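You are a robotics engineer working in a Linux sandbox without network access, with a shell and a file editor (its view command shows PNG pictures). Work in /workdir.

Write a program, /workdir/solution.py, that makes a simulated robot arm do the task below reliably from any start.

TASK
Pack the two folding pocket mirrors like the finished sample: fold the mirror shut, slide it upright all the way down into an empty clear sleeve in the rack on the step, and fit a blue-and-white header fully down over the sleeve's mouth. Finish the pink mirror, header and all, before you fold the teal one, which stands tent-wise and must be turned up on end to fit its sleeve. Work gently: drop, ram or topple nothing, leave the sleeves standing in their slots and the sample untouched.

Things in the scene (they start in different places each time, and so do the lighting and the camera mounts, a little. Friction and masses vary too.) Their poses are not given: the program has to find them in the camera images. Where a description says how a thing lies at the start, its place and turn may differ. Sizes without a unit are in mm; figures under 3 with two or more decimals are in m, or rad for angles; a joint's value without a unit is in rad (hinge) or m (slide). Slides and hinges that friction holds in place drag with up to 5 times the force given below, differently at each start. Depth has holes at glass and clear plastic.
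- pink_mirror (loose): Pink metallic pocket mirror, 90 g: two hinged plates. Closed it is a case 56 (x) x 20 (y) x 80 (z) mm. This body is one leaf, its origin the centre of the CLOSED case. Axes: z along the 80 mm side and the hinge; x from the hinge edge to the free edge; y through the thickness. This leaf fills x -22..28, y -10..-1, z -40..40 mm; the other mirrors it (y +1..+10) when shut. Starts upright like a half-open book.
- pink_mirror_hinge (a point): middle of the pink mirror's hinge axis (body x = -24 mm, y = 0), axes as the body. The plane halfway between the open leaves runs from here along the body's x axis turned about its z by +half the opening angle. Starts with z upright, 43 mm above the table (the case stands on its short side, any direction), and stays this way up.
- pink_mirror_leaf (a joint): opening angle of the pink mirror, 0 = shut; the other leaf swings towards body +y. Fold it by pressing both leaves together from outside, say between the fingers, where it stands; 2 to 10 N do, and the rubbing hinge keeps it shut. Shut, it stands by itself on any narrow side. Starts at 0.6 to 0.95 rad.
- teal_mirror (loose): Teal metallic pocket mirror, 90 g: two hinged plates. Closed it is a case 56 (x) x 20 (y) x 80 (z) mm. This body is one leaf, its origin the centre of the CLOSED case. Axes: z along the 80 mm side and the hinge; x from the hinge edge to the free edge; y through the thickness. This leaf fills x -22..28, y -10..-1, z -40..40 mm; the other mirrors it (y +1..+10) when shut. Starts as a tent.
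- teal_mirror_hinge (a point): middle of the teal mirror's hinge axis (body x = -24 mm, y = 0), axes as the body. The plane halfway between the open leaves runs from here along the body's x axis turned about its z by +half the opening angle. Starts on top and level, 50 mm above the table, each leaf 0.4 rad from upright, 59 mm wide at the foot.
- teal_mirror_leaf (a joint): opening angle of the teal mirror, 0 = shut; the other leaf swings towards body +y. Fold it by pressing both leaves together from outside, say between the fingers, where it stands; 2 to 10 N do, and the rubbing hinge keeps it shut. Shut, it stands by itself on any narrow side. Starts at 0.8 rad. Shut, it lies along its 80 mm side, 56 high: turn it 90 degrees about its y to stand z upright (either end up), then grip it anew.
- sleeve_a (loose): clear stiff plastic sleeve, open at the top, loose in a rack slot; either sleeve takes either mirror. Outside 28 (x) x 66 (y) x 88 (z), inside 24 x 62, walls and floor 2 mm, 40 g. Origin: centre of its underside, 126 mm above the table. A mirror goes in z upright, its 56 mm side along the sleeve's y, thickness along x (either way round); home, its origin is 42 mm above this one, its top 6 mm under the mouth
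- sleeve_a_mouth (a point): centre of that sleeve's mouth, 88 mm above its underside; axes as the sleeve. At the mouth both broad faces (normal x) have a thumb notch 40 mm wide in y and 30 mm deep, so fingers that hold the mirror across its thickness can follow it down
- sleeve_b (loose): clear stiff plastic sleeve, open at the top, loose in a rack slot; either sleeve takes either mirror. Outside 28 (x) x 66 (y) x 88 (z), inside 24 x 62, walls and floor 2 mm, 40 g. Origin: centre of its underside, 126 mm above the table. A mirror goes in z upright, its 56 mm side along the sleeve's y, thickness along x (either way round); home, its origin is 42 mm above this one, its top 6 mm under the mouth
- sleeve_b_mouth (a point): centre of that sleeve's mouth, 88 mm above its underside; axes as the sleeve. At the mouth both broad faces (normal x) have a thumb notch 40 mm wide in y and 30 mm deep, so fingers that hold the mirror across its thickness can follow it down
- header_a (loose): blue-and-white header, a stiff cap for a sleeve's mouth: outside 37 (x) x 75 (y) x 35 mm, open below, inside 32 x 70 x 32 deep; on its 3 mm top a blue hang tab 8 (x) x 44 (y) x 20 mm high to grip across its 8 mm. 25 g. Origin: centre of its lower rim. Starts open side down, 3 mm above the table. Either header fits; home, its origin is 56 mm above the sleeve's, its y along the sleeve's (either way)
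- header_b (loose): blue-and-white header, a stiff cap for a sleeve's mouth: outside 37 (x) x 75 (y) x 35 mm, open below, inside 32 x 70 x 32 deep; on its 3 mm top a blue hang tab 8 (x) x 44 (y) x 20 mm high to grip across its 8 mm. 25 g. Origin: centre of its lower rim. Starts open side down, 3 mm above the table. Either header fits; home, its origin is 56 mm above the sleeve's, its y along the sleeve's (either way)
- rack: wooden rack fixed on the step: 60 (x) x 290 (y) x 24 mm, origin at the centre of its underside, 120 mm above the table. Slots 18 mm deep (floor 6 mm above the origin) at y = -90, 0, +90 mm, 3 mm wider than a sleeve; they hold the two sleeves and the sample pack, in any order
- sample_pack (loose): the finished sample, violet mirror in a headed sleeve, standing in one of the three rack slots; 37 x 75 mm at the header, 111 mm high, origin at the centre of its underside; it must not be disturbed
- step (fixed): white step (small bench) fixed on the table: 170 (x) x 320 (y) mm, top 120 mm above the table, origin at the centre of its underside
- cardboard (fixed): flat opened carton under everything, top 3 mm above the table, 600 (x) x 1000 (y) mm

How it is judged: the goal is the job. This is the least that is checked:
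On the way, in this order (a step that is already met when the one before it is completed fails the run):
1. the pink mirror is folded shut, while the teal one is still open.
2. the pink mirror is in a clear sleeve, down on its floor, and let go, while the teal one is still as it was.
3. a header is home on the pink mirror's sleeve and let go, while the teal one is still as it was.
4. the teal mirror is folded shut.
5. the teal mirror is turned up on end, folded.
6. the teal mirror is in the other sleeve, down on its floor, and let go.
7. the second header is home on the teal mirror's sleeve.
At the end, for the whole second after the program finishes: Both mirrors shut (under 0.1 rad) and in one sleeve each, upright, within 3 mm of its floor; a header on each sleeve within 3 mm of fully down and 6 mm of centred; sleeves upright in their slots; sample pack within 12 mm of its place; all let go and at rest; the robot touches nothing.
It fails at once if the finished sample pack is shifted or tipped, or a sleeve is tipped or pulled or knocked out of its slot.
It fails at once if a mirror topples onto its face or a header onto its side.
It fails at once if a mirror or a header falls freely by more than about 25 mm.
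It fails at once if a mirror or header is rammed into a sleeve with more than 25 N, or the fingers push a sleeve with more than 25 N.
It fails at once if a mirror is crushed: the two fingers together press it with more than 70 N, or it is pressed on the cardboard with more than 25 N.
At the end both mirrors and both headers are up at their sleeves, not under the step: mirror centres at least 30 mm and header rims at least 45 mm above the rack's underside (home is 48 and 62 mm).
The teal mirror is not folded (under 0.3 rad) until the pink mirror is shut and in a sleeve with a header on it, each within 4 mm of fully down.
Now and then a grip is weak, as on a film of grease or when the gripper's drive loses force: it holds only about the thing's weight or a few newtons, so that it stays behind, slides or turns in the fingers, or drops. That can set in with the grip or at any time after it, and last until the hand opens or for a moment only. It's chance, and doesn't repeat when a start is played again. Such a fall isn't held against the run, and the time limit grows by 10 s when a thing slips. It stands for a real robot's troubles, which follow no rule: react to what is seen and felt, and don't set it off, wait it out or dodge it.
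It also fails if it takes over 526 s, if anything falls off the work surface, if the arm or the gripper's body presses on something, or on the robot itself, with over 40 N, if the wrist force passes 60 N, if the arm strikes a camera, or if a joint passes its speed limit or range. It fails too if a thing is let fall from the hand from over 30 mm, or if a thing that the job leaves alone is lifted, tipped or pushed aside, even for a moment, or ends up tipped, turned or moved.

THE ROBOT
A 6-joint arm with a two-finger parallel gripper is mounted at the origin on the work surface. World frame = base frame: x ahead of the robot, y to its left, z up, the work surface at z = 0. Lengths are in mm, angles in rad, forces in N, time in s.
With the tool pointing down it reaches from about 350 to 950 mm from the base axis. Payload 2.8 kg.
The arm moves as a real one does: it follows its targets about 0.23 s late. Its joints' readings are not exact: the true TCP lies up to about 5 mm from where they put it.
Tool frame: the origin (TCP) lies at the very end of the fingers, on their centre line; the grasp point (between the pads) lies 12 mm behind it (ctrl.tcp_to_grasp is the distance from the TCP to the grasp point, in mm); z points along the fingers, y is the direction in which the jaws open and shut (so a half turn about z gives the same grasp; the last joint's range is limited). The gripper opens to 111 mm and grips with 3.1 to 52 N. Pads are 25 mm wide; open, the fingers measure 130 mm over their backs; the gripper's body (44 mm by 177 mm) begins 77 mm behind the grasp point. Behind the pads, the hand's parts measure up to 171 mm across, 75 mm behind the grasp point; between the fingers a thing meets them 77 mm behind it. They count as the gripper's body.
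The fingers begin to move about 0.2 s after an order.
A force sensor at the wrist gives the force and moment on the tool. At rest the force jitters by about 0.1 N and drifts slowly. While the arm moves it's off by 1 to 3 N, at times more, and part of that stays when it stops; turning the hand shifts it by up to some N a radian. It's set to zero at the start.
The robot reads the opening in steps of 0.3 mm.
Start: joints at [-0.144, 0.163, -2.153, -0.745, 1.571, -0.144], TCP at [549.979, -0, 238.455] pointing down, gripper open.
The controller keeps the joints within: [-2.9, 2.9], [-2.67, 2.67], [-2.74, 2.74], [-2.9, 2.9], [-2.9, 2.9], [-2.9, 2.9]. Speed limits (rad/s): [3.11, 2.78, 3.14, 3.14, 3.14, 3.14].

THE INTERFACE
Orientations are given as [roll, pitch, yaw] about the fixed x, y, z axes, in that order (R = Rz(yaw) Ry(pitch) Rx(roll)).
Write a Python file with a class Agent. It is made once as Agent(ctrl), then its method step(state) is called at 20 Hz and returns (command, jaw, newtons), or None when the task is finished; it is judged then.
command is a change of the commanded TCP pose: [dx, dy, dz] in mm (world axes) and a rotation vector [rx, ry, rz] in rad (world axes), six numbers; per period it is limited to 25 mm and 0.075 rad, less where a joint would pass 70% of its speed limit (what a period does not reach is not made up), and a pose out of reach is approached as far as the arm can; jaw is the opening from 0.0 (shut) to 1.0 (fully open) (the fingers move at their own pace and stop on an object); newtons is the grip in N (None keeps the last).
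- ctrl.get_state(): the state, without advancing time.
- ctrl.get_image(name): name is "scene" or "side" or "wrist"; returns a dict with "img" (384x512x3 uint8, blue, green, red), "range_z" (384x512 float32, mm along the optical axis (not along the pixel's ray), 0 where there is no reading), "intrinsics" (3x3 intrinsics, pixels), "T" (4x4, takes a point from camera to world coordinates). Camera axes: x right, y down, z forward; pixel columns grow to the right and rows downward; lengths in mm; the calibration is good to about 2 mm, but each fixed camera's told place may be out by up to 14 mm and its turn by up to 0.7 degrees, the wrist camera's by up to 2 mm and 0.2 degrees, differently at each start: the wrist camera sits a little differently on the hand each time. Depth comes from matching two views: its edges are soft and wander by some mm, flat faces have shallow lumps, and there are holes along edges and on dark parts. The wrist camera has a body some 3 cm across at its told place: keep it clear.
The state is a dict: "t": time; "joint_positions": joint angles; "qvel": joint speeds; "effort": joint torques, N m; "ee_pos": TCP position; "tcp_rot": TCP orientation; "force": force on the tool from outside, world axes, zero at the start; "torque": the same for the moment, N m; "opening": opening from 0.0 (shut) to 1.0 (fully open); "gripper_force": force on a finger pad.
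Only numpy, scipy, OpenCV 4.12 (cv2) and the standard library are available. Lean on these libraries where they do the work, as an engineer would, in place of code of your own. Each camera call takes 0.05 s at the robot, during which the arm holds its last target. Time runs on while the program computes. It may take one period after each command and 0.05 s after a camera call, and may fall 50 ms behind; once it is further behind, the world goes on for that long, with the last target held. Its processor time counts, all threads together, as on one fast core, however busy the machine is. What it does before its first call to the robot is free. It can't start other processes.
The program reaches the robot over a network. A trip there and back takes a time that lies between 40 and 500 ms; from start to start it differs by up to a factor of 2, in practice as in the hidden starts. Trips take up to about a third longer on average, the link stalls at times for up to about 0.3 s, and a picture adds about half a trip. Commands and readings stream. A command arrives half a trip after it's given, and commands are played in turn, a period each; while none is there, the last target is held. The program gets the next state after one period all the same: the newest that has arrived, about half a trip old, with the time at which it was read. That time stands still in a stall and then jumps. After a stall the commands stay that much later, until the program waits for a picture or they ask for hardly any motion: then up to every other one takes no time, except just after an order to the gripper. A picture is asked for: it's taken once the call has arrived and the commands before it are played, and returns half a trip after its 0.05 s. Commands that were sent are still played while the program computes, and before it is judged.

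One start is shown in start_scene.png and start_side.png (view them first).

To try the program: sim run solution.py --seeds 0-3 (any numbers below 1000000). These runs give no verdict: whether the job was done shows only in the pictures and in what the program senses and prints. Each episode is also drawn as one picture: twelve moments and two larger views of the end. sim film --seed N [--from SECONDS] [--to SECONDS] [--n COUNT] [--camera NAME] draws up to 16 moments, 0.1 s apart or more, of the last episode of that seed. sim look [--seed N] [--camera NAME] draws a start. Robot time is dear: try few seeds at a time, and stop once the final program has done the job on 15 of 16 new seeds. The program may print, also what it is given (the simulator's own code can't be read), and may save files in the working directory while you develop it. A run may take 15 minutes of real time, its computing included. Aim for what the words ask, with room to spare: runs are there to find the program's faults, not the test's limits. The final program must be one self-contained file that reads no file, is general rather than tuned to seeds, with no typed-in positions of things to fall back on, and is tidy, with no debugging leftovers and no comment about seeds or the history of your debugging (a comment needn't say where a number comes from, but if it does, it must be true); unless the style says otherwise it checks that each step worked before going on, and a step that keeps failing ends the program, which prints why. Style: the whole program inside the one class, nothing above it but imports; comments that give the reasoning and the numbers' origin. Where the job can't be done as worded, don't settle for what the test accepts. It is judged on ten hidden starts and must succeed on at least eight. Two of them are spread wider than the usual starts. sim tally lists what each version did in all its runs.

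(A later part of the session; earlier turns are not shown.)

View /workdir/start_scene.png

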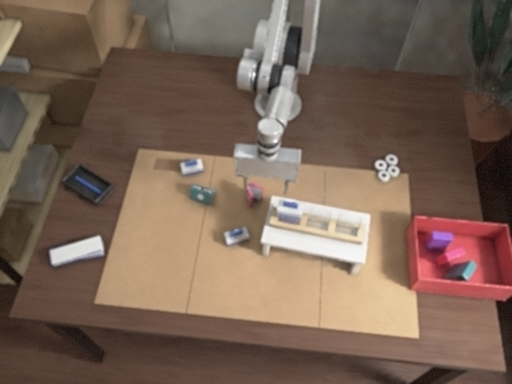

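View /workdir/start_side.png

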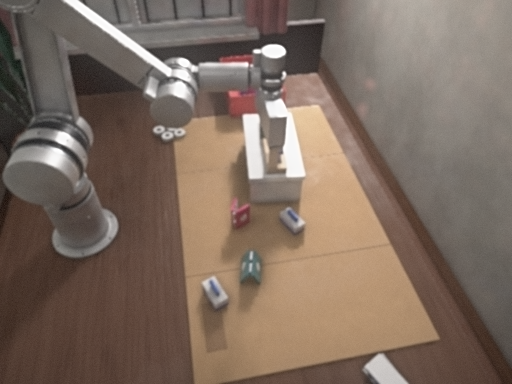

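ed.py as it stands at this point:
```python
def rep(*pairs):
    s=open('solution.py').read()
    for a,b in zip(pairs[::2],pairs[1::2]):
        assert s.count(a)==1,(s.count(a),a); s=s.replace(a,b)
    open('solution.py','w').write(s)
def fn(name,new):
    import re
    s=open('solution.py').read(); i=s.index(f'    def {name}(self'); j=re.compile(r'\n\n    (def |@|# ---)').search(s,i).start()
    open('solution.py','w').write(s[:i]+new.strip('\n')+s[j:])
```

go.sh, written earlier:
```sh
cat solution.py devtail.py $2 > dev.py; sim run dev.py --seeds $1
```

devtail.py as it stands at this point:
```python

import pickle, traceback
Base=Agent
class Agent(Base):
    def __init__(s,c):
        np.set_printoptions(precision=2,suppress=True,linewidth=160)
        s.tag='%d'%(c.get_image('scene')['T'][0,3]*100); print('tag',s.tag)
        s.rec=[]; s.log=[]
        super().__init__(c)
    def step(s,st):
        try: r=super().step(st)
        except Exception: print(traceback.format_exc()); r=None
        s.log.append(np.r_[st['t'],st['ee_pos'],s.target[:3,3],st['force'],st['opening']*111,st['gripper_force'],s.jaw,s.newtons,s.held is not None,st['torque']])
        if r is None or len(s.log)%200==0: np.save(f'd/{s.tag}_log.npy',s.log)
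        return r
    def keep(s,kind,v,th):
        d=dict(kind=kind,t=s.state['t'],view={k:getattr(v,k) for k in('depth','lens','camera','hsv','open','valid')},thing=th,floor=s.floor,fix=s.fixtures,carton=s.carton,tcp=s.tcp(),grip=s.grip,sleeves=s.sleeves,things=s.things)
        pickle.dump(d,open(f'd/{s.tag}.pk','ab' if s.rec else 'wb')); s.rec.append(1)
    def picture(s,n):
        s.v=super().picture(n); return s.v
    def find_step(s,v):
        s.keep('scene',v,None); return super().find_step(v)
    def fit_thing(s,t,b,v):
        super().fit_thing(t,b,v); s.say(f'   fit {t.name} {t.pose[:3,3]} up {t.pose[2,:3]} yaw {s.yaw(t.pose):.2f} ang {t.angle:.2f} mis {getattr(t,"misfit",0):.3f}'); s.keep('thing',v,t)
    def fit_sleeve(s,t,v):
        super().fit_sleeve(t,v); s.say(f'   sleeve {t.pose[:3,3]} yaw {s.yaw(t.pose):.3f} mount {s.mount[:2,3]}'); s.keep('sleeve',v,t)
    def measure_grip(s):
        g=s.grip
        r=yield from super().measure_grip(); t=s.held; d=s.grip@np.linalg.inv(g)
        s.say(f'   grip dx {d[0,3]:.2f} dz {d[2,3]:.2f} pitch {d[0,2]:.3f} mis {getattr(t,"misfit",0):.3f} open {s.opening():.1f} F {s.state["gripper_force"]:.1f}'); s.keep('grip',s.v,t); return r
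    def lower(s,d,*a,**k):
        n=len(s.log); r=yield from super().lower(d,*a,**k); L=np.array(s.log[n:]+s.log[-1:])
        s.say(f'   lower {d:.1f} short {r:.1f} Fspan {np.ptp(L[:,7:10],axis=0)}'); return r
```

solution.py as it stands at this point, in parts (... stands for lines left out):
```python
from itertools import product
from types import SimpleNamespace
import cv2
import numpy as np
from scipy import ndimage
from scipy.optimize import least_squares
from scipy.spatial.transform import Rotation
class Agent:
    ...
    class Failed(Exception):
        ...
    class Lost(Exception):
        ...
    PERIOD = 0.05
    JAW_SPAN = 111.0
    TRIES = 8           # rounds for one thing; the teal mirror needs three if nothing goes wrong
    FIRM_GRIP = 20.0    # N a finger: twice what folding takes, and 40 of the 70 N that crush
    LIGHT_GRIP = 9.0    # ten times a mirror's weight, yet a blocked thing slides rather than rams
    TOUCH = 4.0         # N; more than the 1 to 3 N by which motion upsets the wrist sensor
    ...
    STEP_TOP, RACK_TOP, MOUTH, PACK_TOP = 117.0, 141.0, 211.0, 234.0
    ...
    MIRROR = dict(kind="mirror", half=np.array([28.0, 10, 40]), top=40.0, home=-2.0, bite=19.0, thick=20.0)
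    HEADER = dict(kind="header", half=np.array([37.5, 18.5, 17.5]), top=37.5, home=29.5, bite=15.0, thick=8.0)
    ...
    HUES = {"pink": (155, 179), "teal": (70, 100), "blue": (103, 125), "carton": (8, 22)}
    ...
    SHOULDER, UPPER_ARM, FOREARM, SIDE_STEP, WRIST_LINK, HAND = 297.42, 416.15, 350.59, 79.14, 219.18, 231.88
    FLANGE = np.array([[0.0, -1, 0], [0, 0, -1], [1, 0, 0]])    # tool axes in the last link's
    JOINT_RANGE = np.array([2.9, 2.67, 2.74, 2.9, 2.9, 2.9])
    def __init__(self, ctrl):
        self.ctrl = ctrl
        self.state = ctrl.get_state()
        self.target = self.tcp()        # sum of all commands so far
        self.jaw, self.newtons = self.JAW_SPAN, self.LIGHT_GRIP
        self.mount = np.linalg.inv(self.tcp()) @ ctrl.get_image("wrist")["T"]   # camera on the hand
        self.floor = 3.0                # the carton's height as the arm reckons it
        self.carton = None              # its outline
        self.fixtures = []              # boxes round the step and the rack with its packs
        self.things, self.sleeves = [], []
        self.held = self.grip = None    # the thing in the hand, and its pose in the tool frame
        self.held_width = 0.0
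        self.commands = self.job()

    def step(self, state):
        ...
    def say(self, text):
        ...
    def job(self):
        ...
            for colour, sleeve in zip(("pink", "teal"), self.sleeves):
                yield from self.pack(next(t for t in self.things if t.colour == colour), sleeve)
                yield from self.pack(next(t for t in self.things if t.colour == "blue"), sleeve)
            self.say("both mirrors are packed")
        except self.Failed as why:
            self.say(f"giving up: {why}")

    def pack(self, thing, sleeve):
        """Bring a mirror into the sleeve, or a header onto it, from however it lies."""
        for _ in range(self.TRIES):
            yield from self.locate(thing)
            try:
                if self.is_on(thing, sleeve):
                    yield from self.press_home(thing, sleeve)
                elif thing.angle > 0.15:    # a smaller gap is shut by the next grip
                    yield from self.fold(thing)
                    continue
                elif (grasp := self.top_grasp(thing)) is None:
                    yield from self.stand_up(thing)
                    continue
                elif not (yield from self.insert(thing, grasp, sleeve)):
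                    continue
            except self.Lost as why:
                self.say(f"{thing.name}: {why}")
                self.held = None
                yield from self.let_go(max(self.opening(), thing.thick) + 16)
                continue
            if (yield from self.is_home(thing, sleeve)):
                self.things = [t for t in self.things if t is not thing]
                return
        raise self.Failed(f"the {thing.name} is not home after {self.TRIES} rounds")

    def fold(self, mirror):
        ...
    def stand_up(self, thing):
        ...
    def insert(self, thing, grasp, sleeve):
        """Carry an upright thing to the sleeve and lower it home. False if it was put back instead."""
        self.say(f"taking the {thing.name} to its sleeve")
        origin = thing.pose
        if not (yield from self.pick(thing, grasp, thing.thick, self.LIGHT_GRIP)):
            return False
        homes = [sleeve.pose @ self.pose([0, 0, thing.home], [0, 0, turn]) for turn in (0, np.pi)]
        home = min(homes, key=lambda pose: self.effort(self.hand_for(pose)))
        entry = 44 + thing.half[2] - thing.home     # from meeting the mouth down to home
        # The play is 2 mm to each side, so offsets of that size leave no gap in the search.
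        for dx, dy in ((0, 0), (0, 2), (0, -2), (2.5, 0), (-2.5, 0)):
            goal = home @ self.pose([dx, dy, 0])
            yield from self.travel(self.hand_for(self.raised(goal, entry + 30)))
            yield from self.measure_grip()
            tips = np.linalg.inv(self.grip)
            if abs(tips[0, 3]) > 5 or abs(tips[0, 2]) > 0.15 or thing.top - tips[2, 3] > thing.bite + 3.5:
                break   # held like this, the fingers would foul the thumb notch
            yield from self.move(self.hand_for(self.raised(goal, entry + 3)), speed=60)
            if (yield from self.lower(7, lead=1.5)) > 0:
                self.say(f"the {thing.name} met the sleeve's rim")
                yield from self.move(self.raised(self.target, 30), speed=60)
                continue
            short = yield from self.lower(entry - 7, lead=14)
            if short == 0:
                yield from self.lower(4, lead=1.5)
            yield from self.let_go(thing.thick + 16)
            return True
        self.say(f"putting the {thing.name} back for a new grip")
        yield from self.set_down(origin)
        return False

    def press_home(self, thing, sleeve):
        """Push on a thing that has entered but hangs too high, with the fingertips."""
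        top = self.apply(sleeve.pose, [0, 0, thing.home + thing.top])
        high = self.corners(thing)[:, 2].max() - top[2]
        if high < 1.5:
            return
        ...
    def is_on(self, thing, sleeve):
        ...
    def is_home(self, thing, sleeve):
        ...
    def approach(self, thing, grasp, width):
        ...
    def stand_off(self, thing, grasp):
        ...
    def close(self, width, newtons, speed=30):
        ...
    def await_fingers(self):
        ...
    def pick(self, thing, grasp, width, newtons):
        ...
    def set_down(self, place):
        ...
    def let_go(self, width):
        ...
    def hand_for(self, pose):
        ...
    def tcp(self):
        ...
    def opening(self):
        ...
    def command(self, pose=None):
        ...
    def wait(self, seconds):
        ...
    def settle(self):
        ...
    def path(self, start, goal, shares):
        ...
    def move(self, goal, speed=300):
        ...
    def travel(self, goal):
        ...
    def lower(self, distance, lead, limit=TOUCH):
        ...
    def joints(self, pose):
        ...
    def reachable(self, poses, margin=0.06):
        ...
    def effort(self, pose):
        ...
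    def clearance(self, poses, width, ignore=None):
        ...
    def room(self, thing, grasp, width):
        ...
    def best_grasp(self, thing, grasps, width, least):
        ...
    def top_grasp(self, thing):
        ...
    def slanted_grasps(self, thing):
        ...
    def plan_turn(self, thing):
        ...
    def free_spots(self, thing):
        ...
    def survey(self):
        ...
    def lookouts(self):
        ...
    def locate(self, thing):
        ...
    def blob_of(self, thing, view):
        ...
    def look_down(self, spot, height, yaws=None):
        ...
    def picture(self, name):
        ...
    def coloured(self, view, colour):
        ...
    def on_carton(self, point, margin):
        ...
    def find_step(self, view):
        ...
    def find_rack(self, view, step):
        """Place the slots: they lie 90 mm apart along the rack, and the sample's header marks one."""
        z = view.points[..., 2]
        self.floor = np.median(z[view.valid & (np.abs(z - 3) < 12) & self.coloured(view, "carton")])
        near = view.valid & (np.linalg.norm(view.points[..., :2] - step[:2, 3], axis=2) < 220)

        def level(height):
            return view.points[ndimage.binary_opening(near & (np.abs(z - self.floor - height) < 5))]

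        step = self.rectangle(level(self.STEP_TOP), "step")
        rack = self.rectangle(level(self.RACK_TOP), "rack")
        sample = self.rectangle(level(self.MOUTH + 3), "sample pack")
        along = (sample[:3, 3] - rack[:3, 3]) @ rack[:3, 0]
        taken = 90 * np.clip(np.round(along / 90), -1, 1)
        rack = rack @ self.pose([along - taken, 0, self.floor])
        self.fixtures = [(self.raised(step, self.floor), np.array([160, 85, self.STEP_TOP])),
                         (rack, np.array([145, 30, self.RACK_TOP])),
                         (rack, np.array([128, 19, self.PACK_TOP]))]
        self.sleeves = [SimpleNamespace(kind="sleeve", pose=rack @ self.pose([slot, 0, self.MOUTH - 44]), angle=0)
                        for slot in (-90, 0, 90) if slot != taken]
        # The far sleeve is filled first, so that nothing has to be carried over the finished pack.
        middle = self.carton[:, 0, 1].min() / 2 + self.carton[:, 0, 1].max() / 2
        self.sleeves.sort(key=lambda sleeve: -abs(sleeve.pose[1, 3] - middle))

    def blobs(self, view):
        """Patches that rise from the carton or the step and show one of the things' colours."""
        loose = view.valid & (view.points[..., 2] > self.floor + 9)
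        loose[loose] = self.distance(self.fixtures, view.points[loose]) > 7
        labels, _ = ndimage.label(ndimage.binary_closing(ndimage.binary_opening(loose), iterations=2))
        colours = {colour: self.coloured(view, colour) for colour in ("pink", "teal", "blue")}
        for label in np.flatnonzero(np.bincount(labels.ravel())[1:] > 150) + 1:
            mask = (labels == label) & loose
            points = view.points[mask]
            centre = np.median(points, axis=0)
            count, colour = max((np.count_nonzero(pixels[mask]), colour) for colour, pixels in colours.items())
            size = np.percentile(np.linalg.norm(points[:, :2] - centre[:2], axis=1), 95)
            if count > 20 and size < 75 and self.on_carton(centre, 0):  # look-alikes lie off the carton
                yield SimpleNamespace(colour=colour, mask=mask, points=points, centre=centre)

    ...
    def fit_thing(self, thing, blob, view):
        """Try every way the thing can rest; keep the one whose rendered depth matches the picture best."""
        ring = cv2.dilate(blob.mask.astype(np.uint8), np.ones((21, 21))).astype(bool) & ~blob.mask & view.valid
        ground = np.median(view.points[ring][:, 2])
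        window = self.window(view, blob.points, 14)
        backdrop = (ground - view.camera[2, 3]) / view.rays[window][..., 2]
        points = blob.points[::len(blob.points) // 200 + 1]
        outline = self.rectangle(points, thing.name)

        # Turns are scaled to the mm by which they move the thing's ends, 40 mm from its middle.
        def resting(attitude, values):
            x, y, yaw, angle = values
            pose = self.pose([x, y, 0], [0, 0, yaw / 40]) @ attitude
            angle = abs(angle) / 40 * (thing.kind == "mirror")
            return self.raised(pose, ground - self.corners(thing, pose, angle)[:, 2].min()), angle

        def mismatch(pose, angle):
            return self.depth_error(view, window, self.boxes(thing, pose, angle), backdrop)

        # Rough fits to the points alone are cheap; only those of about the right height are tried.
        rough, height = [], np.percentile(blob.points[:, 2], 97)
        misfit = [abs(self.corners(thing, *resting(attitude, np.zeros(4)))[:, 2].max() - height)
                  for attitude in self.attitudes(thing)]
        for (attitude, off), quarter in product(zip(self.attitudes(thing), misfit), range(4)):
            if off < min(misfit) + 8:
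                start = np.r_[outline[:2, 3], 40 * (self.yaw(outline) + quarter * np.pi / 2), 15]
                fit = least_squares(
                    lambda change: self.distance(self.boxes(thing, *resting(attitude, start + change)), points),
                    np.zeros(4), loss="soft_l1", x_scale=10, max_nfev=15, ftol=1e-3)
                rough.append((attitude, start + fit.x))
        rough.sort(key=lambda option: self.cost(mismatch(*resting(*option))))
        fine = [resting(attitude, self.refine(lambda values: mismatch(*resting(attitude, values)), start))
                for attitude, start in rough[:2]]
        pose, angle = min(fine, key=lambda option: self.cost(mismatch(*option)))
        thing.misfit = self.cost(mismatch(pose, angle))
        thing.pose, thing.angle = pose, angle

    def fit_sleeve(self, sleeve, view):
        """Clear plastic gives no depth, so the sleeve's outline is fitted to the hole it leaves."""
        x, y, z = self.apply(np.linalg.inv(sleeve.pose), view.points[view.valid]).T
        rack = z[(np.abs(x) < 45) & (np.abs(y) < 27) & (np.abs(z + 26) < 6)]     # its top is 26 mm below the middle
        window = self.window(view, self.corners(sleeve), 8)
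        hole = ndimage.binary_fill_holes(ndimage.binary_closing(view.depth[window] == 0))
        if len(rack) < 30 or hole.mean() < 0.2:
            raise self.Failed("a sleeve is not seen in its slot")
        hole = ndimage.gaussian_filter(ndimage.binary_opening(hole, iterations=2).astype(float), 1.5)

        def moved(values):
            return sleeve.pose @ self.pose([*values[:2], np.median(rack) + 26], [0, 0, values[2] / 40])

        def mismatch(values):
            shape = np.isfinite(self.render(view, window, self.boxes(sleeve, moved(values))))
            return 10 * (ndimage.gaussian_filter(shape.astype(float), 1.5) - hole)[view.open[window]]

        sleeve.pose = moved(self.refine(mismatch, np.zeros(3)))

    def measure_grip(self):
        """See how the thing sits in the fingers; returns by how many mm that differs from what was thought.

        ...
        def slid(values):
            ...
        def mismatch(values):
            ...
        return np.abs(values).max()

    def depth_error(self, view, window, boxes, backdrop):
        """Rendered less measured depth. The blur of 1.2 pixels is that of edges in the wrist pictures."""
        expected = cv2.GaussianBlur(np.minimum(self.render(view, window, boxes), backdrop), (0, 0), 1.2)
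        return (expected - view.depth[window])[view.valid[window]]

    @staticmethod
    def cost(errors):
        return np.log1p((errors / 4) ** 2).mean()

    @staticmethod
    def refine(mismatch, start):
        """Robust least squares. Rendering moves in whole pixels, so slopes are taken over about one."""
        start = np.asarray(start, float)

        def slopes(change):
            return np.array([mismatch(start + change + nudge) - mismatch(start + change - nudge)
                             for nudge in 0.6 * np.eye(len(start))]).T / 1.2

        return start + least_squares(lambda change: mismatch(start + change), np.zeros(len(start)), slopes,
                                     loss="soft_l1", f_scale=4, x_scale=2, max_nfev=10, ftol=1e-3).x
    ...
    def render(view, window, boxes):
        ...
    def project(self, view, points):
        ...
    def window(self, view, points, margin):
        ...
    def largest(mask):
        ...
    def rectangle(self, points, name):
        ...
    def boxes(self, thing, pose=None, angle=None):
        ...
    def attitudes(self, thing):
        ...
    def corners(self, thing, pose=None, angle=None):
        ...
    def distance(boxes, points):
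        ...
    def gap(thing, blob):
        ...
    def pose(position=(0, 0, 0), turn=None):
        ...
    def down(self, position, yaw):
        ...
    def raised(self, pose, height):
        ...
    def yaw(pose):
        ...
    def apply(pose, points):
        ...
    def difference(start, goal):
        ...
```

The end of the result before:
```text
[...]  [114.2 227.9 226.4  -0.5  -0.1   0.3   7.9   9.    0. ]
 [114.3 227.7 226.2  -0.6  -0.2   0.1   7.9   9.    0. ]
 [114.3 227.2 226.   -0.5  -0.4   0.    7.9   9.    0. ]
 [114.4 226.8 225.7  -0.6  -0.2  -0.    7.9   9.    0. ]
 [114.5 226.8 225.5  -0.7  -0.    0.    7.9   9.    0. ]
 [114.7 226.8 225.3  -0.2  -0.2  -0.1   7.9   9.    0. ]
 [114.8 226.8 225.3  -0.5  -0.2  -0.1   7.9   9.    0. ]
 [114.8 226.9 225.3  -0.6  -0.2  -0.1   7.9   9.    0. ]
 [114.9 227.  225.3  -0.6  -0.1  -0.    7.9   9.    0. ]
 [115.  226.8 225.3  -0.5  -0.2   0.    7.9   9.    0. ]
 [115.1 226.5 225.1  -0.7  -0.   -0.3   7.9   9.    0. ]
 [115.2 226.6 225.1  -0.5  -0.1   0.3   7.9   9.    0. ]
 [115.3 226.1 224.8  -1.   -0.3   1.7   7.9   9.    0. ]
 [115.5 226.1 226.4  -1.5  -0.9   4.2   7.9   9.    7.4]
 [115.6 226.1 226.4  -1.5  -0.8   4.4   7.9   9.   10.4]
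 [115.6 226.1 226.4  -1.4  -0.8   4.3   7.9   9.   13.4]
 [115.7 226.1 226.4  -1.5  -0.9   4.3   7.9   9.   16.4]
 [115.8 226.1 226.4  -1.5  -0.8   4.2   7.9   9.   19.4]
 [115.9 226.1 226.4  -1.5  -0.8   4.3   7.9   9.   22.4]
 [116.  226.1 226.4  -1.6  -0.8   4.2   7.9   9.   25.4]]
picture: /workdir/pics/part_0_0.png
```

```bash
cd /workdir; python3 - <<'E'
from ed import *
fn('pack','''
    def pack(self, thing, sleeve):
        """Bring a mirror into the sleeve, or a header onto it, from however it lies."""
        for _ in range(self.TRIES):
            yield from self.locate(thing)
            try:
                if thing.angle > 0.15:      # a smaller gap is shut by the next grip
                    yield from self.fold(thing)
                elif (grasp := self.top_grasp(thing)) is None:
                    yield from self.stand_up(thing)
                else:
                    yield from self.insert(thing, grasp, sleeve)
            except self.Lost as why:
                self.say(f"{thing.name}: {why}")
                yield from self.let_go(max(self.opening(), thing.thick) + 16)
            if np.linalg.norm(thing.pose[:2, 3] - sleeve.pose[:2, 3]) < 60 and (yield from self.seat(thing, sleeve)):
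                self.things = [t for t in self.things if t is not thing]
                self.packed += self.boxes(thing, sleeve.pose @ self.pose([0, 0, thing.home]), 0)
                return
        raise self.Failed(f"the {thing.name} is not home after {self.TRIES} rounds")
''')
fn('press_home','''
    def seat(self, thing, sleeve):
        """See whether the thing is home. If it has entered but hangs too high, push it with the fingertips."""
        for _ in range(3):
            view = yield from self.look_down(sleeve.pose, max(self.floor + self.PACK_TOP + 20, self.target[2, 3]))
            x, y, z = np.abs(self.apply(np.linalg.inv(self.raised(sleeve.pose, -200)), view.points[view.valid])).T
            # The top of the leaves, or of the header beside its tab, away from soft edges.
            inner, outer = (3, 8) if thing.kind == "mirror" else (9, 15)
            top = z[(x < thing.half[0] - 10) & (y > inner) & (y < outer)] - 200
            if len(top) < 60 or np.ptp(np.percentile(top, (15, 85))) > 10:
                return False
            high = np.median(top) - thing.home - thing.half[2]
            self.say(f"the {thing.name} is {high:.1f} mm above home")
            if abs(high) < 1.5:     # half of what is allowed
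                if thing.kind == "mirror":
                    self.fit_sleeve(sleeve, view)       # the mirror may have nudged it in its slot
                return True
            if not 0 < high < self.entry(thing) - 4:
                return False
            point = self.apply(sleeve.pose, [0, 0, thing.home + thing.top + high + 6])
            above = min((self.down(point, self.yaw(sleeve.pose) + turn) for turn in (0, np.pi)), key=self.effort)
            self.jaw = 0.0
            yield from self.travel(self.raised(above, 50))
            yield from self.await_fingers()
            yield from self.move(above, speed=60)
            yield from self.lower(high + 6, lead=1.5, limit=2 * self.TOUCH)
            yield from self.move(self.raised(self.target, 50))
        return False
''')
fn('is_on','''
    @staticmethod
    def entry(thing):
        """The way down from meeting the sleeve's mouth, 44 mm above its middle, to home."""
        return 44 + thing.half[2] - thing.home
''')
fn('is_home','XXX')
rep('\n\nXXX','','''44 + thing.half[2] - thing.home     # from meeting the mouth down to home''','self.entry(thing)',
'''        self.things, self.sleeves = [], []
''','''        self.packed = []                # boxes round what is in the rack already
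        self.things, self.sleeves = [], []
''','''self.distance(self.fixtures, view.points[loose]) > 7''','''self.distance(self.fixtures[:2] + self.packed, view.points[loose]) > 7''',
'''        self.sleeves = [SimpleNamespace''','''        self.packed = [(rack @ self.pose([taken, 0, 0]), np.array([38, 19, self.PACK_TOP]))]
        self.sleeves = [SimpleNamespace''',
'''        thing.misfit = self.cost(mismatch(pose, angle))
        thing.pose, thing.angle = pose, angle
''','''        thing.pose, thing.angle = pose, angle
        thing.stray = np.mean(np.abs(self.distance(self.boxes(thing), points)) > 2.5)
        if thing.stray > 0.2:
            # Too many points miss the shape: after a fall it may lean or lie on something. Free all its axes.
            def loose(start, values):
                return start @ self.pose(values[:3], values[3:] / 40), 0

            rough = []
            for attitude, quarter in product(self.attitudes(thing), range(4)):
                start = outline @ self.pose(turn=[0, 0, quarter * np.pi / 2]) @ attitude
                start = self.raised(start, height - self.corners(thing, start, 0)[:, 2].max())
                fit = least_squares(lambda values: self.distance(self.boxes(thing, *loose(start, values)), points),
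                                    np.zeros(6), loss="soft_l1", x_scale=10, max_nfev=20, ftol=1e-3)
                rough.append(loose(start, fit.x))
            rough.sort(key=lambda option: self.cost(mismatch(*option)))
            fine = [loose(start, self.refine(lambda values: mismatch(*loose(start, values)), np.zeros(6)))
                    for start, _ in rough[:3]]
            best = min(fine, key=lambda option: self.cost(mismatch(*option)))
            if self.cost(mismatch(*best)) < self.cost(mismatch(pose, angle)) - 0.04:
                thing.pose, thing.angle = best
        if thing.kind == "mirror" and thing.pose[2, 2] < 0:     # it is the same either end up
            thing.pose = thing.pose @ self.pose(turn=[np.pi, 0, 0])
        thing.misfit = self.cost(mismatch(thing.pose, thing.angle))
''')
E
sed -i 's/ang {t.angle:.2f}/ang {t.angle:.2f} stray {getattr(t,"stray",0):.2f}/' devtail.py
time sh go.sh 0-3 > o.txt; cat o.txt
```

```text
seed 0: ran (225.03 s, 2.85 s of it while the program computed)
  peaks (forces smoothed over 0.04 s; joint_speed as a share of its limit): {'wrist_N': 11.6, 'joint_speed': 0.38}
  printed:
    tag 130100
      12.4 s     sleeve [596.04 105.96 173.59] yaw 1.389 mount [ 71.85 -14.14]
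      18.3 s     sleeve [596.86 109.58 173.63] yaw 1.393 mount [ 71.85 -14.14]
      20.9 s     sleeve [613.52 196.35 173.73] yaw 1.385 mount [ 73.71 -14.07]
      25.0 s     fit pink mirror [480.97 -59.2   46.07] up [0. 0. 1.] yaw 2.82 ang 0.91 stray 0.11 mis 0.150
      25.0 s     fit blue header [ 486.58 -279.93   24.94] up [0. 0. 1.] yaw 0.25 ang 0.00 stray 0.08 mis 0.172
      25.0 s     fit teal mirror [ 554.97 -372.68   32.27] up [-1.  0.  0.] yaw -1.80 ang 0.76 stray 0.08 mis 0.139
      25.0 s     fit blue header [620.46 -64.63  24.43] up [0. 0. 1.] yaw 2.90 ang 0.00 stray 0.08 mis 0.108
      31.2 s     fit pink mirror [480.03 -56.76  46.3 ] up [0. 0. 1.] yaw 2.82 ang 0.94 stray 0.05 mis 0.195
      31.2 s  folding the pink mirror, open by 0.94 rad
      38.6 s  pressed to 19.4 mm
      43.4 s     fit pink mirror [490.26 -59.95  46.28] up [0. 0. 1.] yaw 2.82 ang 0.02 stray 0.04 mis 0.476
      43.4 s  taking the pink mirror to its sleeve
      50.9 s     grip dx -0.24 dz -0.02 pitch 0.004 mis 0.195 open 19.9 F 9.0
      57.0 s     grip dx 0.02 dz 0.51 pitch 0.003 mis 0.416 open 19.9 F 9.0
      65.0 s     lower 7.0 short 0.0 Fspan [1.31 1.57 1.02]
      73.6 s     lower 79.0 short 0.0 Fspan [1.32 1.6  1.39]
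      79.4 s     lower 4.0 short 1.6 Fspan [2.66 2.13 7.24]
      85.8 s  the pink mirror is -0.1 mm above home
      85.8 s     sleeve [613.28 195.87 173.8 ] yaw 1.385 mount [ 73.71 -14.07]
      91.2 s     fit blue header [ 485.12 -279.4    24.04] up [0. 0. 1.] yaw -2.89 ang 0.00 stray 0.02 mis 0.108
      91.2 s  taking the blue header to its sleeve
      99.0 s     grip dx -0.04 dz 0.09 pitch 0.014 mis 0.146 open 7.9 F 9.0
     105.5 s     grip dx 0.26 dz 0.22 pitch 0.009 mis 0.359 open 7.9 F 9.0
     111.1 s     lower 7.0 short 0.0 Fspan [1.02 0.88 1.57]
     113.1 s     lower 25.0 short 0.0 Fspan [1.28 0.93 1.02]
     115.5 s     lower 4.0 short 1.0 Fspan [1.47 1.17 6.06]
     120.8 s  the blue header is 0.0 mm above home
     125.7 s     fit teal mirror [ 552.93 -372.78   30.67] up [-1.  0.  0.] yaw -1.80 ang 0.80 stray 0.04 mis 0.169
     125.7 s  folding the teal mirror, open by 0.80 rad
     132.6 s  pressed to 19.6 mm
     137.6 s     fit teal mirror [ 552.84 -372.62   34.96] up [-1.  0.  0.] yaw -1.80 ang 0.08 stray 0.03 mis 0.193
     137.6 s  turning the teal mirror
     146.1 s     grip dx -1.45 dz -1.74 pitch 0.034 mis 0.186 open 19.6 F 20.0
     150.2 s     grip dx 0.02 dz 0.02 pitch -0.000 mis 0.223 open 19.6 F 20.0
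     153.0 s     lower 6.0 short 5.1 Fspan [2.2  2.38 4.97]
     158.9 s     fit teal mirror [ 538.23 -363.19   47.06] up [0. 0. 1.] yaw -2.16 ang 0.00 stray 0.07 mis 0.374
     158.9 s  taking the teal mirror to its sleeve
     166.5 s     grip dx 0.91 dz -0.06 pitch -0.010 mis 0.165 open 19.9 F 9.0
     172.9 s     grip dx 0.04 dz 0.44 pitch 0.021 mis 0.389 open 19.9 F 9.0
     178.4 s     lower 7.0 short 0.0 Fspan [0.62 1.49 0.69]
     183.1 s     lower 79.0 short 0.0 Fspan [1.14 1.24 1.37]
     185.4 s     lower 4.0 short 1.2 Fspan [2.03 0.82 4.07]
     190.5 s  the teal mirror is -0.0 mm above home
     190.5 s     sleeve [596.41 107.45 173.68] yaw 1.391 mount [ 73.71 -14.07]
     194.4 s     fit blue header [620.73 -62.47  24.31] up [0. 0. 1.] yaw 2.92 ang 0.00 stray 0.02 mis 0.110
     194.4 s  taking the blue header to its sleeve
     202.3 s     grip dx 0.37 dz -0.51 pitch -0.007 mis 0.134 open 7.9 F 9.0
     208.4 s     grip dx -0.15 dz 0.54 pitch 0.025 mis 0.335 open 7.9 F 9.0
     214.1 s     lower 7.0 short 0.0 Fspan [1.85 1.38 1.25]
     216.1 s     lower 25.0 short 0.0 Fspan [0.88 1.06 0.97]
     218.5 s     lower 4.0 short 1.2 Fspan [1.11 1.02 5.68]
     223.5 s  the blue header is -0.0 mm above home
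     223.5 s  both mirrors are packed
seed 1: ran (272.03 s, 2.97 s of it while the program computed)
  peaks (forces smoothed over 0.04 s; joint_speed as a share of its limit): {'wrist_N': 15.88, 'joint_speed': 0.38}
  printed:
    tag 130726
      12.8 s     sleeve [669.47 147.53 173.99] yaw 1.761 mount [ 71.85 -14.14]
      18.8 s     sleeve [672.58 151.31 173.93] yaw 1.756 mount [ 71.85 -14.14]
      22.0 s     sleeve [638.13 326.53 174.  ] yaw 1.763 mount [ 73.41 -12.26]
      26.9 s     fit pink mirror [ 525.69 -130.92   47.07] up [0. 0. 1.] yaw 1.06 ang 0.77 stray 0.10 mis 0.242
      26.9 s     fit teal mirror [ 541.49 -280.62   31.28] up [-1.  0.  0.] yaw -2.75 ang 0.79 stray 0.03 mis 0.123
      26.9 s     fit blue header [ 628.66 -145.41   25.02] up [0. 0. 1.] yaw -2.95 ang 0.00 stray 0.08 mis 0.126
      39.5 s     fit blue header [ 427.33 -127.5    23.6 ] up [0. 0. 1.] yaw -2.26 ang 0.00 stray 0.09 mis 0.110
      44.3 s     fit pink mirror [ 525.87 -129.04   46.62] up [0. 0. 1.] yaw 1.06 ang 0.77 stray 0.06 mis 0.251
      44.3 s  folding the pink mirror, open by 0.77 rad
      52.7 s  pressed to 19.4 mm
      59.1 s     fit pink mirror [ 521.51 -135.74   46.57] up [0. 0. 1.] yaw 1.05 ang 0.00 stray 0.05 mis 0.363
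      59.1 s  taking the pink mirror to its sleeve
      66.7 s     grip dx 0.05 dz 0.19 pitch -0.000 mis 0.236 open 19.9 F 9.0
      73.3 s     grip dx -0.04 dz 0.47 pitch 0.011 mis 0.437 open 19.9 F 9.0
      83.5 s     lower 7.0 short 0.0 Fspan [0.98 1.43 1.37]
      89.8 s     lower 79.0 short 0.0 Fspan [1.4  1.29 1.34]
      93.2 s     lower 4.0 short 1.5 Fspan [2.19 0.72 6.23]
      99.9 s  the pink mirror is 0.0 mm above home
      99.9 s     sleeve [638.13 326.8  174.15] yaw 1.762 mount [ 73.41 -12.26]
     105.8 s     fit blue header [ 628.82 -144.29   24.48] up [0. 0. 1.] yaw -2.97 ang 0.00 stray 0.04 mis 0.106
     105.8 s  taking the blue header to its sleeve
     114.1 s     grip dx -0.35 dz 0.66 pitch 0.021 mis 0.117 open 7.9 F 9.0
     121.6 s     grip dx 0.06 dz -0.21 pitch 0.003 mis 0.545 open 7.9 F 9.0
     129.4 s     lower 7.0 short 0.0 Fspan [1.54 1.3  1.21]
     133.3 s     lower 25.0 short 0.0 Fspan [1.09 0.96 0.94]
     136.2 s     lower 4.0 short 0.0 Fspan [1.08 1.25 3.54]
     142.8 s  the blue header is -0.0 mm above home
     148.8 s     fit teal mirror [ 540.2  -280.36   30.45] up [-1.  0.  0.] yaw 0.39 ang 0.79 stray 0.02 mis 0.195
     148.8 s  folding the teal mirror, open by 0.79 rad
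     156.1 s  pressed to 19.6 mm
     161.4 s     fit teal mirror [ 539.96 -280.14   34.73] up [-1.  0.  0.] yaw -2.76 ang 0.04 stray 0.03 mis 0.202
     161.4 s  turning the teal mirror
     170.0 s     grip dx -0.74 dz -0.60 pitch 0.007 mis 0.228 open 19.6 F 20.0
     174.3 s     grip dx -0.02 dz -0.00 pitch 0.000 mis 0.372 open 19.6 F 20.0
     180.4 s     lower 6.0 short 2.7 Fspan [1.79 1.69 4.41]
     187.9 s     fit teal mirror [ 541.11 -268.52   46.85] up [0. 0. 1.] yaw 1.11 ang 0.00 stray 0.03 mis 0.364
     187.9 s  taking the teal mirror to its sleeve
     195.7 s     grip dx -0.05 dz 0.01 pitch -0.000 mis 0.194 open 19.9 F 9.0
     203.0 s     grip dx 0.10 dz 0.53 pitch 0.019 mis 0.332 open 19.9 F 9.0
     210.6 s     lower 7.0 short 0.0 Fspan [1.13 0.92 1.17]
     216.2 s     lower 79.0 short 0.0 Fspan [1.17 1.72 1.27]
     219.0 s     lower 4.0 short 0.6 Fspan [1.72 0.79 4.11]
     224.3 s  the teal mirror is 0.1 mm above home
     224.3 s     sleeve [671.07 149.76 174.04] yaw 1.759 mount [ 73.41 -12.26]
     229.3 s     fit blue header [ 426.27 -130.21   23.54] up [0. 0. 1.] yaw 0.90 ang 0.00 stray 0.02 mis 0.133
     229.3 s  taking the blue header to its sleeve
     237.5 s     grip dx 0.65 dz -0.04 pitch -0.005 mis 0.199 open 7.9 F 9.0
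     243.6 s     grip dx 0.41 dz 0.08 pitch -0.001 mis 0.260 open 7.9 F 9.0
     252.3 s     lower 7.0 short 0.0 Fspan [1.11 1.43 1.52]
     258.1 s     lower 25.0 short 0.0 Fspan [0.77 1.23 1.06]
     263.9 s     lower 4.0 short 1.9 Fspan [1.55 1.4  5.61]
     270.5 s  the blue header is -0.0 mm above home
     270.5 s  both mirrors are packed
seed 2: ran (210.29 s, 2.92 s of it while the program computed)
  peaks (forces smoothed over 0.04 s; joint_speed as a share of its limit): {'wrist_N': 21.19, 'joint_speed': 0.38}
  printed:
    tag 131775
      11.3 s     sleeve [597.95 161.54 173.42] yaw 1.413 mount [ 71.85 -14.14]
      17.1 s     sleeve [598.65 166.86 173.45] yaw 1.419 mount [ 71.85 -14.14]
      19.6 s     sleeve [612.42 252.86 173.63] yaw 1.413 mount [ 74.53 -14.21]
      23.7 s     fit teal mirror [ 444.38 -136.11   30.67] up [-1.  0.  0.] yaw 2.26 ang 0.79 stray 0.02 mis 0.130
      23.7 s     fit blue header [ 469.75 -288.06   24.59] up [0. 0. 1.] yaw 2.02 ang 0.00 stray 0.09 mis 0.086
      23.7 s     fit pink mirror [ 580.76 -199.57   47.51] up [0. 0. 1.] yaw -0.47 ang 0.74 stray 0.06 mis 0.197
      23.7 s     fit blue header [689.51 -88.89  25.42] up [0. 0. 1.] yaw -2.16 ang 0.00 stray 0.10 mis 0.132
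      29.4 s     fit pink mirror [ 580.72 -199.97   46.59] up [0. 0. 1.] yaw -0.45 ang 0.73 stray 0.04 mis 0.232
      29.4 s  folding the pink mirror, open by 0.73 rad
      36.3 s  pressed to 19.4 mm
      41.5 s     fit pink mirror [ 574.11 -196.22   46.58] up [0. 0. 1.] yaw -0.47 ang 0.00 stray 0.04 mis 0.348
      41.5 s  taking the pink mirror to its sleeve
      49.1 s     grip dx 0.00 dz 0.00 pitch 0.000 mis 0.187 open 19.9 F 9.0
      55.2 s     grip dx 0.19 dz 1.15 pitch 0.010 mis 0.385 open 19.9 F 9.0
      60.2 s     lower 7.0 short 0.0 Fspan [1.66 1.38 1.3 ]
      64.5 s     lower 79.0 short 0.0 Fspan [1.6  1.59 1.14]
      67.2 s     lower 4.0 short 0.3 Fspan [1.68 1.36 4.41]
      71.9 s  the pink mirror is -0.3 mm above home
      71.9 s     sleeve [612.55 253.3  173.62] yaw 1.417 mount [ 74.53 -14.21]
      77.4 s     fit blue header [ 469.03 -288.76   23.76] up [0. 0. 1.] yaw -1.11 ang 0.00 stray 0.02 mis 0.136
      77.4 s  taking the blue header to its sleeve
      84.6 s     grip dx 0.00 dz 0.28 pitch 0.008 mis 0.161 open 7.9 F 9.0
      91.2 s     grip dx -0.39 dz -0.27 pitch 0.016 mis 0.360 open 7.9 F 9.0
      96.4 s     lower 7.0 short 0.0 Fspan [1.06 0.55 1.72]
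      98.2 s     lower 25.0 short 0.0 Fspan [1.1  0.67 0.89]
     100.8 s     lower 4.0 short 1.1 Fspan [1.06 1.13 5.31]
     105.9 s  the blue header is -0.1 mm above home
     110.6 s     fit teal mirror [ 444.34 -135.2    29.76] up [-1.  0.  0.] yaw -0.90 ang 0.78 stray 0.02 mis 0.186
     110.6 s  folding the teal mirror, open by 0.78 rad
     117.5 s  pressed to 19.6 mm
     122.1 s     fit teal mirror [ 444.45 -134.91   33.86] up [-1.  0.  0.] yaw -0.90 ang 0.01 stray 0.04 mis 0.192
     122.1 s  turning the teal mirror
     132.4 s     grip dx 0.85 dz -0.37 pitch -0.007 mis 0.574 open 19.6 F 20.0
     137.1 s     grip dx 0.16 dz -0.17 pitch 0.001 mis 0.256 open 19.6 F 20.0
     141.5 s     lower 6.0 short 1.3 Fspan [1.82 1.98 6.76]
     146.9 s     fit teal mirror [ 450.48 -179.17   46.06] up [0. 0. 1.] yaw 1.18 ang 0.00 stray 0.05 mis 0.393
     146.9 s  taking the teal mirror to its sleeve
     153.7 s     grip dx 0.25 dz 0.33 pitch -0.001 mis 0.220 open 19.9 F 9.0
     159.2 s     grip dx -0.26 dz -0.04 pitch 0.028 mis 0.393 open 19.9 F 9.0
     164.4 s     lower 7.0 short 0.0 Fspan [1.45 1.15 1.76]
     168.7 s     lower 79.0 short 0.0 Fspan [1.23 1.3  1.33]
     171.4 s     lower 4.0 short 1.8 Fspan [2.39 1.5  4.84]
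     176.1 s  the teal mirror is -0.1 mm above home
     176.1 s     sleeve [598.43 164.82 173.47] yaw 1.419 mount [ 74.53 -14.21]
     180.3 s     fit blue header [691.55 -87.67  24.31] up [0. 0. 1.] yaw 0.97 ang 0.00 stray 0.03 mis 0.147
     180.3 s  taking the blue header to its sleeve
     188.4 s     grip dx -0.44 dz 0.71 pitch 0.009 mis 0.126 open 7.9 F 9.0
     193.4 s     grip dx 0.06 dz 0.45 pitch 0.008 mis 0.339 open 7.9 F 9.0
     198.2 s     lower 7.0 short 0.0 Fspan [0.55 0.96 1.24]
     199.9 s     lower 25.0 short 0.0 Fspan [1.18 1.13 1.24]
     202.2 s     lower 4.0 short 0.0 Fspan [0.9  0.46 3.88]
     208.8 s  the blue header is -0.1 mm above home
     208.8 s  both mirrors are packed
seed 3: ran (239.47 s, 3.11 s of it while the program computed)
  peaks (forces smoothed over 0.04 s; joint_speed as a share of its limit): {'wrist_N': 10.64, 'joint_speed': 0.38}
  printed:
    tag 131958
      15.5 s     sleeve [520.15 231.48 173.79] yaw 1.609 mount [ 71.85 -14.14]
      21.8 s     sleeve [521.07 233.25 173.77] yaw 1.610 mount [ 71.85 -14.14]
      24.6 s     sleeve [517.23 322.09 173.92] yaw 1.612 mount [ 72.72 -13.64]
      29.7 s     fit blue header [ 464.07 -138.05   24.32] up [0. 0. 1.] yaw -0.89 ang 0.00 stray 0.05 mis 0.103
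      29.7 s     fit pink mirror [553.63 -20.72  46.85] up [0. 0. 1.] yaw -0.64 ang 0.74 stray 0.08 mis 0.179
      29.7 s     fit teal mirror [ 556.22 -263.87   31.32] up [-1.  0.  0.] yaw -1.62 ang 0.81 stray 0.07 mis 0.155
      29.7 s     fit blue header [ 599.37 -140.62   25.01] up [0. 0. 1.] yaw -0.12 ang 0.00 stray 0.05 mis 0.145
      39.1 s     fit pink mirror [554.6  -18.81  46.97] up [0. 0. 1.] yaw -0.65 ang 0.74 stray 0.09 mis 0.215
      39.1 s  folding the pink mirror, open by 0.74 rad
      46.1 s  pressed to 19.4 mm
      51.4 s     fit pink mirror [548.2  -14.47  46.9 ] up [0. 0. 1.] yaw -0.66 ang 0.00 stray 0.05 mis 0.392
      51.4 s  taking the pink mirror to its sleeve
      59.2 s     grip dx -0.40 dz -0.10 pitch 0.008 mis 0.190 open 19.9 F 9.0
      65.1 s     grip dx 0.14 dz 0.42 pitch -0.006 mis 0.362 open 19.9 F 9.0
      71.7 s     lower 7.0 short 0.0 Fspan [1.43 1.33 1.17]
      77.1 s     lower 79.0 short 0.0 Fspan [2.03 1.07 1.16]
      79.8 s     lower 4.0 short 1.2 Fspan [2.09 1.6  5.22]
      85.3 s  the pink mirror is -0.2 mm above home
      85.3 s     sleeve [517.29 322.41 173.92] yaw 1.615 mount [ 72.72 -13.64]
      91.0 s     fit blue header [ 463.65 -136.52   24.11] up [0. 0. 1.] yaw 2.25 ang 0.00 stray 0.02 mis 0.135
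      91.0 s  taking the blue header to its sleeve
     101.0 s     grip dx -0.98 dz -0.01 pitch 0.014 mis 0.150 open 7.9 F 9.0
     107.6 s     grip dx -0.08 dz -0.45 pitch 0.020 mis 0.315 open 7.9 F 9.0
     114.1 s     lower 7.0 short 0.0 Fspan [1.03 1.29 1.24]
     116.7 s     lower 25.0 short 0.0 Fspan [0.97 0.91 1.27]
     118.8 s     lower 4.0 short 1.8 Fspan [0.71 0.85 4.24]
     124.2 s  the blue header is 0.1 mm above home
     130.1 s     fit teal mirror [ 555.43 -264.14   30.89] up [-1.  0.  0.] yaw -1.62 ang 0.79 stray 0.04 mis 0.190
     130.1 s  folding the teal mirror, open by 0.79 rad
     137.4 s  pressed to 19.6 mm
     142.8 s     fit teal mirror [ 555.48 -264.15   35.1 ] up [-1.  0.  0.] yaw 1.53 ang 0.07 stray 0.03 mis 0.210
     142.8 s  turning the teal mirror
     151.6 s     grip dx -1.38 dz -1.08 pitch -0.003 mis 0.208 open 19.6 F 20.0
     156.1 s     grip dx 0.15 dz -0.24 pitch 0.009 mis 0.187 open 19.6 F 20.0
     160.1 s     lower 6.0 short 3.8 Fspan [2.06 2.98 5.28]
     166.7 s     fit teal mirror [ 569.64 -272.24   48.01] up [0. 0. 1.] yaw -2.00 ang 0.00 stray 0.06 mis 0.324
     166.7 s  taking the teal mirror to its sleeve
     174.5 s     grip dx 0.19 dz 0.55 pitch 0.007 mis 0.175 open 19.9 F 9.0
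     181.3 s     grip dx 0.19 dz 0.46 pitch 0.005 mis 0.356 open 19.9 F 9.0
     187.8 s     lower 7.0 short 0.0 Fspan [0.75 1.57 1.53]
     193.2 s     lower 79.0 short 0.0 Fspan [1.43 1.4  1.32]
     196.3 s     lower 4.0 short 1.4 Fspan [2.29 1.62 5.35]
     201.6 s  the teal mirror is -0.0 mm above home
     201.6 s     sleeve [520.61 232.36 173.8 ] yaw 1.610 mount [ 72.72 -13.64]
     207.2 s     fit blue header [ 599.88 -139.76   24.65] up [0. 0. 1.] yaw 3.02 ang 0.00 stray 0.01 mis 0.134
     207.2 s  taking the blue header to its sleeve
     216.2 s     grip dx -0.33 dz -0.56 pitch 0.014 mis 0.159 open 7.9 F 9.0
     222.4 s     grip dx 0.03 dz -0.00 pitch 0.001 mis 0.301 open 7.9 F 9.0
     228.2 s     lower 7.0 short 0.0 Fspan [0.89 0.94 0.99]
     230.3 s     lower 25.0 short 0.0 Fspan [0.89 0.88 0.82]
     232.3 s     lower 4.0 short 1.9 Fspan [1.11 0.97 5.04]
     237.9 s  the blue header is 0.0 mm above home
     237.9 s  both mirrors are packed
seed 0 drawn, picture: /workdir/pics/film_8_0.png
seed 1 drawn, picture: /workdir/pics/film_8_1.png
seed 2 drawn, picture: /workdir/pics/film_8_2.png
seed 3 drawn, picture: /workdir/pics/film_8_3.png
4 run

real	2m20.198s
user	0m0.029s
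sys	0m0.009s
```

View /workdir/pics/film_8_2.png

```bash
cd /workdir; cat > pk.py <<'E'
import numpy as np,sys,re
from scipy import ndimage
np.set_printoptions(precision=1,suppress=True,linewidth=170)
for tag in re.findall(r'tag (\d+)',open('o.txt').read()):
    L=np.load(f'd/{tag}_log.npy');f=np.linalg.norm(L[:,7:10],axis=1);lab,n=ndimage.label(ndimage.binary_dilation(f>5,iterations=10))
    print(tag,'pad',L[:,11].max().round(1),[(int(L[i,0]),float(f[i].round(1))) for (i,) in ndimage.maximum_position(f,lab,range(1,n+1))])
E
python3 pk.py; python3 -c "
import numpy as np;np.set_printoptions(precision=1,suppress=True,linewidth=170);L=np.load('d/131775_log.npy');i=np.linalg.norm(L[:,7:10],axis=1).argmax()
print(L[i-30:i+30:2,:13])"
```

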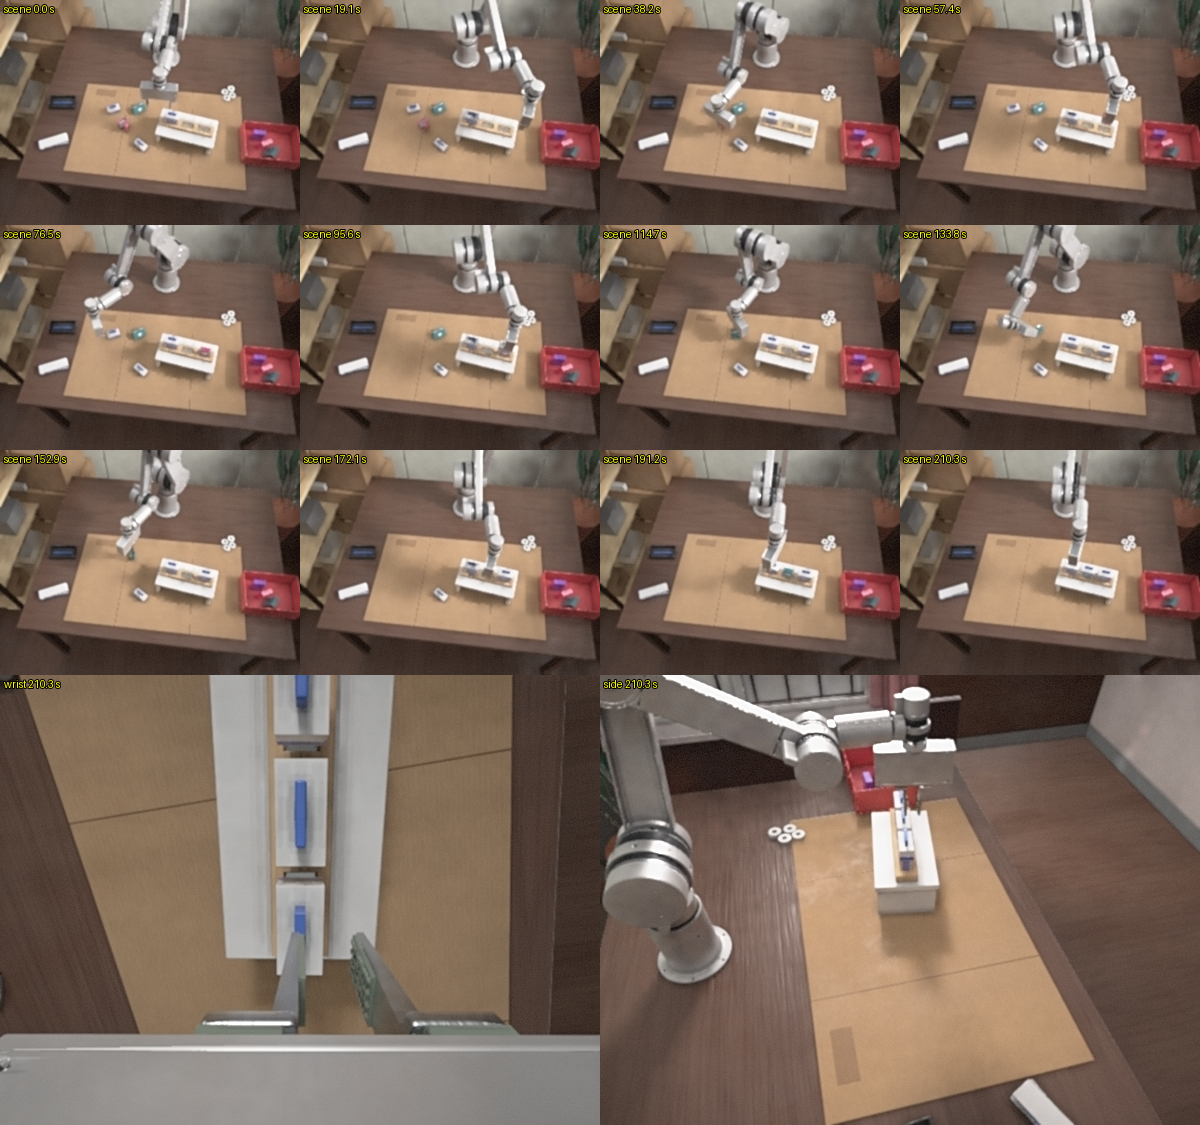

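```text
130100 pad 20.0 [(79, 7.8), (116, 8.0), (153, 11.9), (185, 9.3), (218, 9.4)]
130726 pad 20.0 [(93, 8.6), (180, 16.3), (219, 6.4), (264, 7.3)]
131775 pad 20.0 [(67, 5.9), (101, 8.4), (141, 21.4), (171, 9.1), (202, 5.3)]
131958 pad 20.0 [(80, 9.2), (119, 10.0), (160, 11.0), (196, 8.8), (233, 10.6)]
[[ 140.4  452.9 -172.5   38.   453.  -172.4   36.5    0.     0.2   -0.9   19.6   20.     0. ]
 [ 140.5  452.9 -172.5   37.7  453.  -172.4   36.3   -0.     0.2   -0.8   19.6   20.     0. ]
 [ 140.6  452.9 -172.5   37.6  453.  -172.4   36.1    0.1    0.2   -0.8   19.6   20.     0. ]
 [ 140.6  452.9 -172.5   37.6  453.  -172.4   36.1    0.1    0.2   -0.8   19.6   20.     0. ]
 [ 140.8  452.9 -172.5   37.   453.  -172.4   35.8   -0.4    0.2   -0.8   19.6   20.     0. ]
 [ 140.9  452.9 -172.5   36.8  453.  -172.4   35.6   -0.     0.3   -0.7   19.6   20.     0. ]
 [ 141.   452.9 -172.5   36.6  453.  -172.4   35.3   -0.     0.1   -0.8   19.6   20.     0. ]
 [ 141.1  452.9 -172.5   36.5  453.  -172.4   35.1   -0.     0.3   -0.6   19.6   20.     0. ]
 [ 141.2  452.9 -172.5   36.3  453.  -172.4   34.8    0.     0.2   -0.9   19.6   20.     0. ]
 [ 141.3  452.9 -172.5   36.1  453.  -172.4   34.6   -0.1    0.2   -0.9   19.6   20.     0. ]
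 [ 141.4  452.9 -172.5   35.9  453.  -172.4   34.6   -0.7    0.8    2.3   19.6   20.     0. ]
 [ 141.5  453.  -172.5   35.8  453.  -172.4   36.2   -3.1    3.2    9.5   19.6   20.    19.1]
 [ 141.6  453.1 -172.5   35.8  453.  -172.4   36.2   -4.2    4.5   13.9   19.6   20.    22.1]
 [ 141.7  453.2 -172.7   35.8  453.  -172.4   36.2   -4.     5.1   15.9   19.6   20.    25.1]
 [ 141.8  453.4 -172.8   35.7  453.  -172.4   36.2   -4.4    4.8   18.9   19.6   20.    28.1]
 [ 141.9  453.5 -172.9   35.6  453.  -172.4   36.2   -4.     4.7   20.5   19.6   20.    31.1]
 [ 142.   453.5 -172.9   35.6  453.  -172.4   36.2   -3.9    4.6   20.3   19.6   20.    34.1]
 [ 142.1  453.5 -172.9   35.6  453.  -172.4   36.2   -3.9    4.6   20.3   19.6   20.    35.6]
 [ 142.8  452.6 -172.    34.9  453.  -172.4   36.2    0.3   -0.1   -0.1   35.5    0.    35.6]
 [ 142.9  452.7 -172.2   35.4  453.  -172.4   36.2    0.3   -0.1   -0.    35.7    0.    35.6]
 [ 143.   452.9 -172.4   36.   453.  -172.4   36.2    0.     0.3    0.2   35.7    0.    35.6]
 [ 143.1  453.  -172.5   36.2  453.  -172.4   36.2    0.    -0.1    0.1   35.7    0.    35.6]
 [ 143.2  452.9 -172.5   36.2  452.2 -174.4   38.3    0.1    0.     0.    35.7    0.    35.6]
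 [ 143.3  452.9 -172.5   36.2  450.1 -179.6   43.9   -0.1   -0.1   -0.1   35.7    0.    35.6]
 [ 143.4  452.9 -172.5   36.1  447.2 -187.    51.7    0.1    0.1    0.    35.7    0.    35.6]
 [ 143.5  452.8 -172.5   36.1  443.8 -195.5   60.8    0.1    0.    -0.    35.7    0.    35.6]
 [ 143.6  452.8 -172.5   36.1  440.4 -204.    69.8    0.1    0.     0.    35.7    0.    35.6]
 [ 143.7  452.4 -172.    36.1  437.4 -211.4   77.7   -0.1    0.2    0.2   35.7    0.    35.6]
 [ 143.8  450.6 -170.9   37.4  435.3 -216.7   83.3   -0.2    0.6    0.    35.7    0.    35.6]
 [ 143.9  448.2 -174.7   42.4  434.5 -218.6   85.4   -0.7    0.9    0.1   35.7    0.    35.6]]
```

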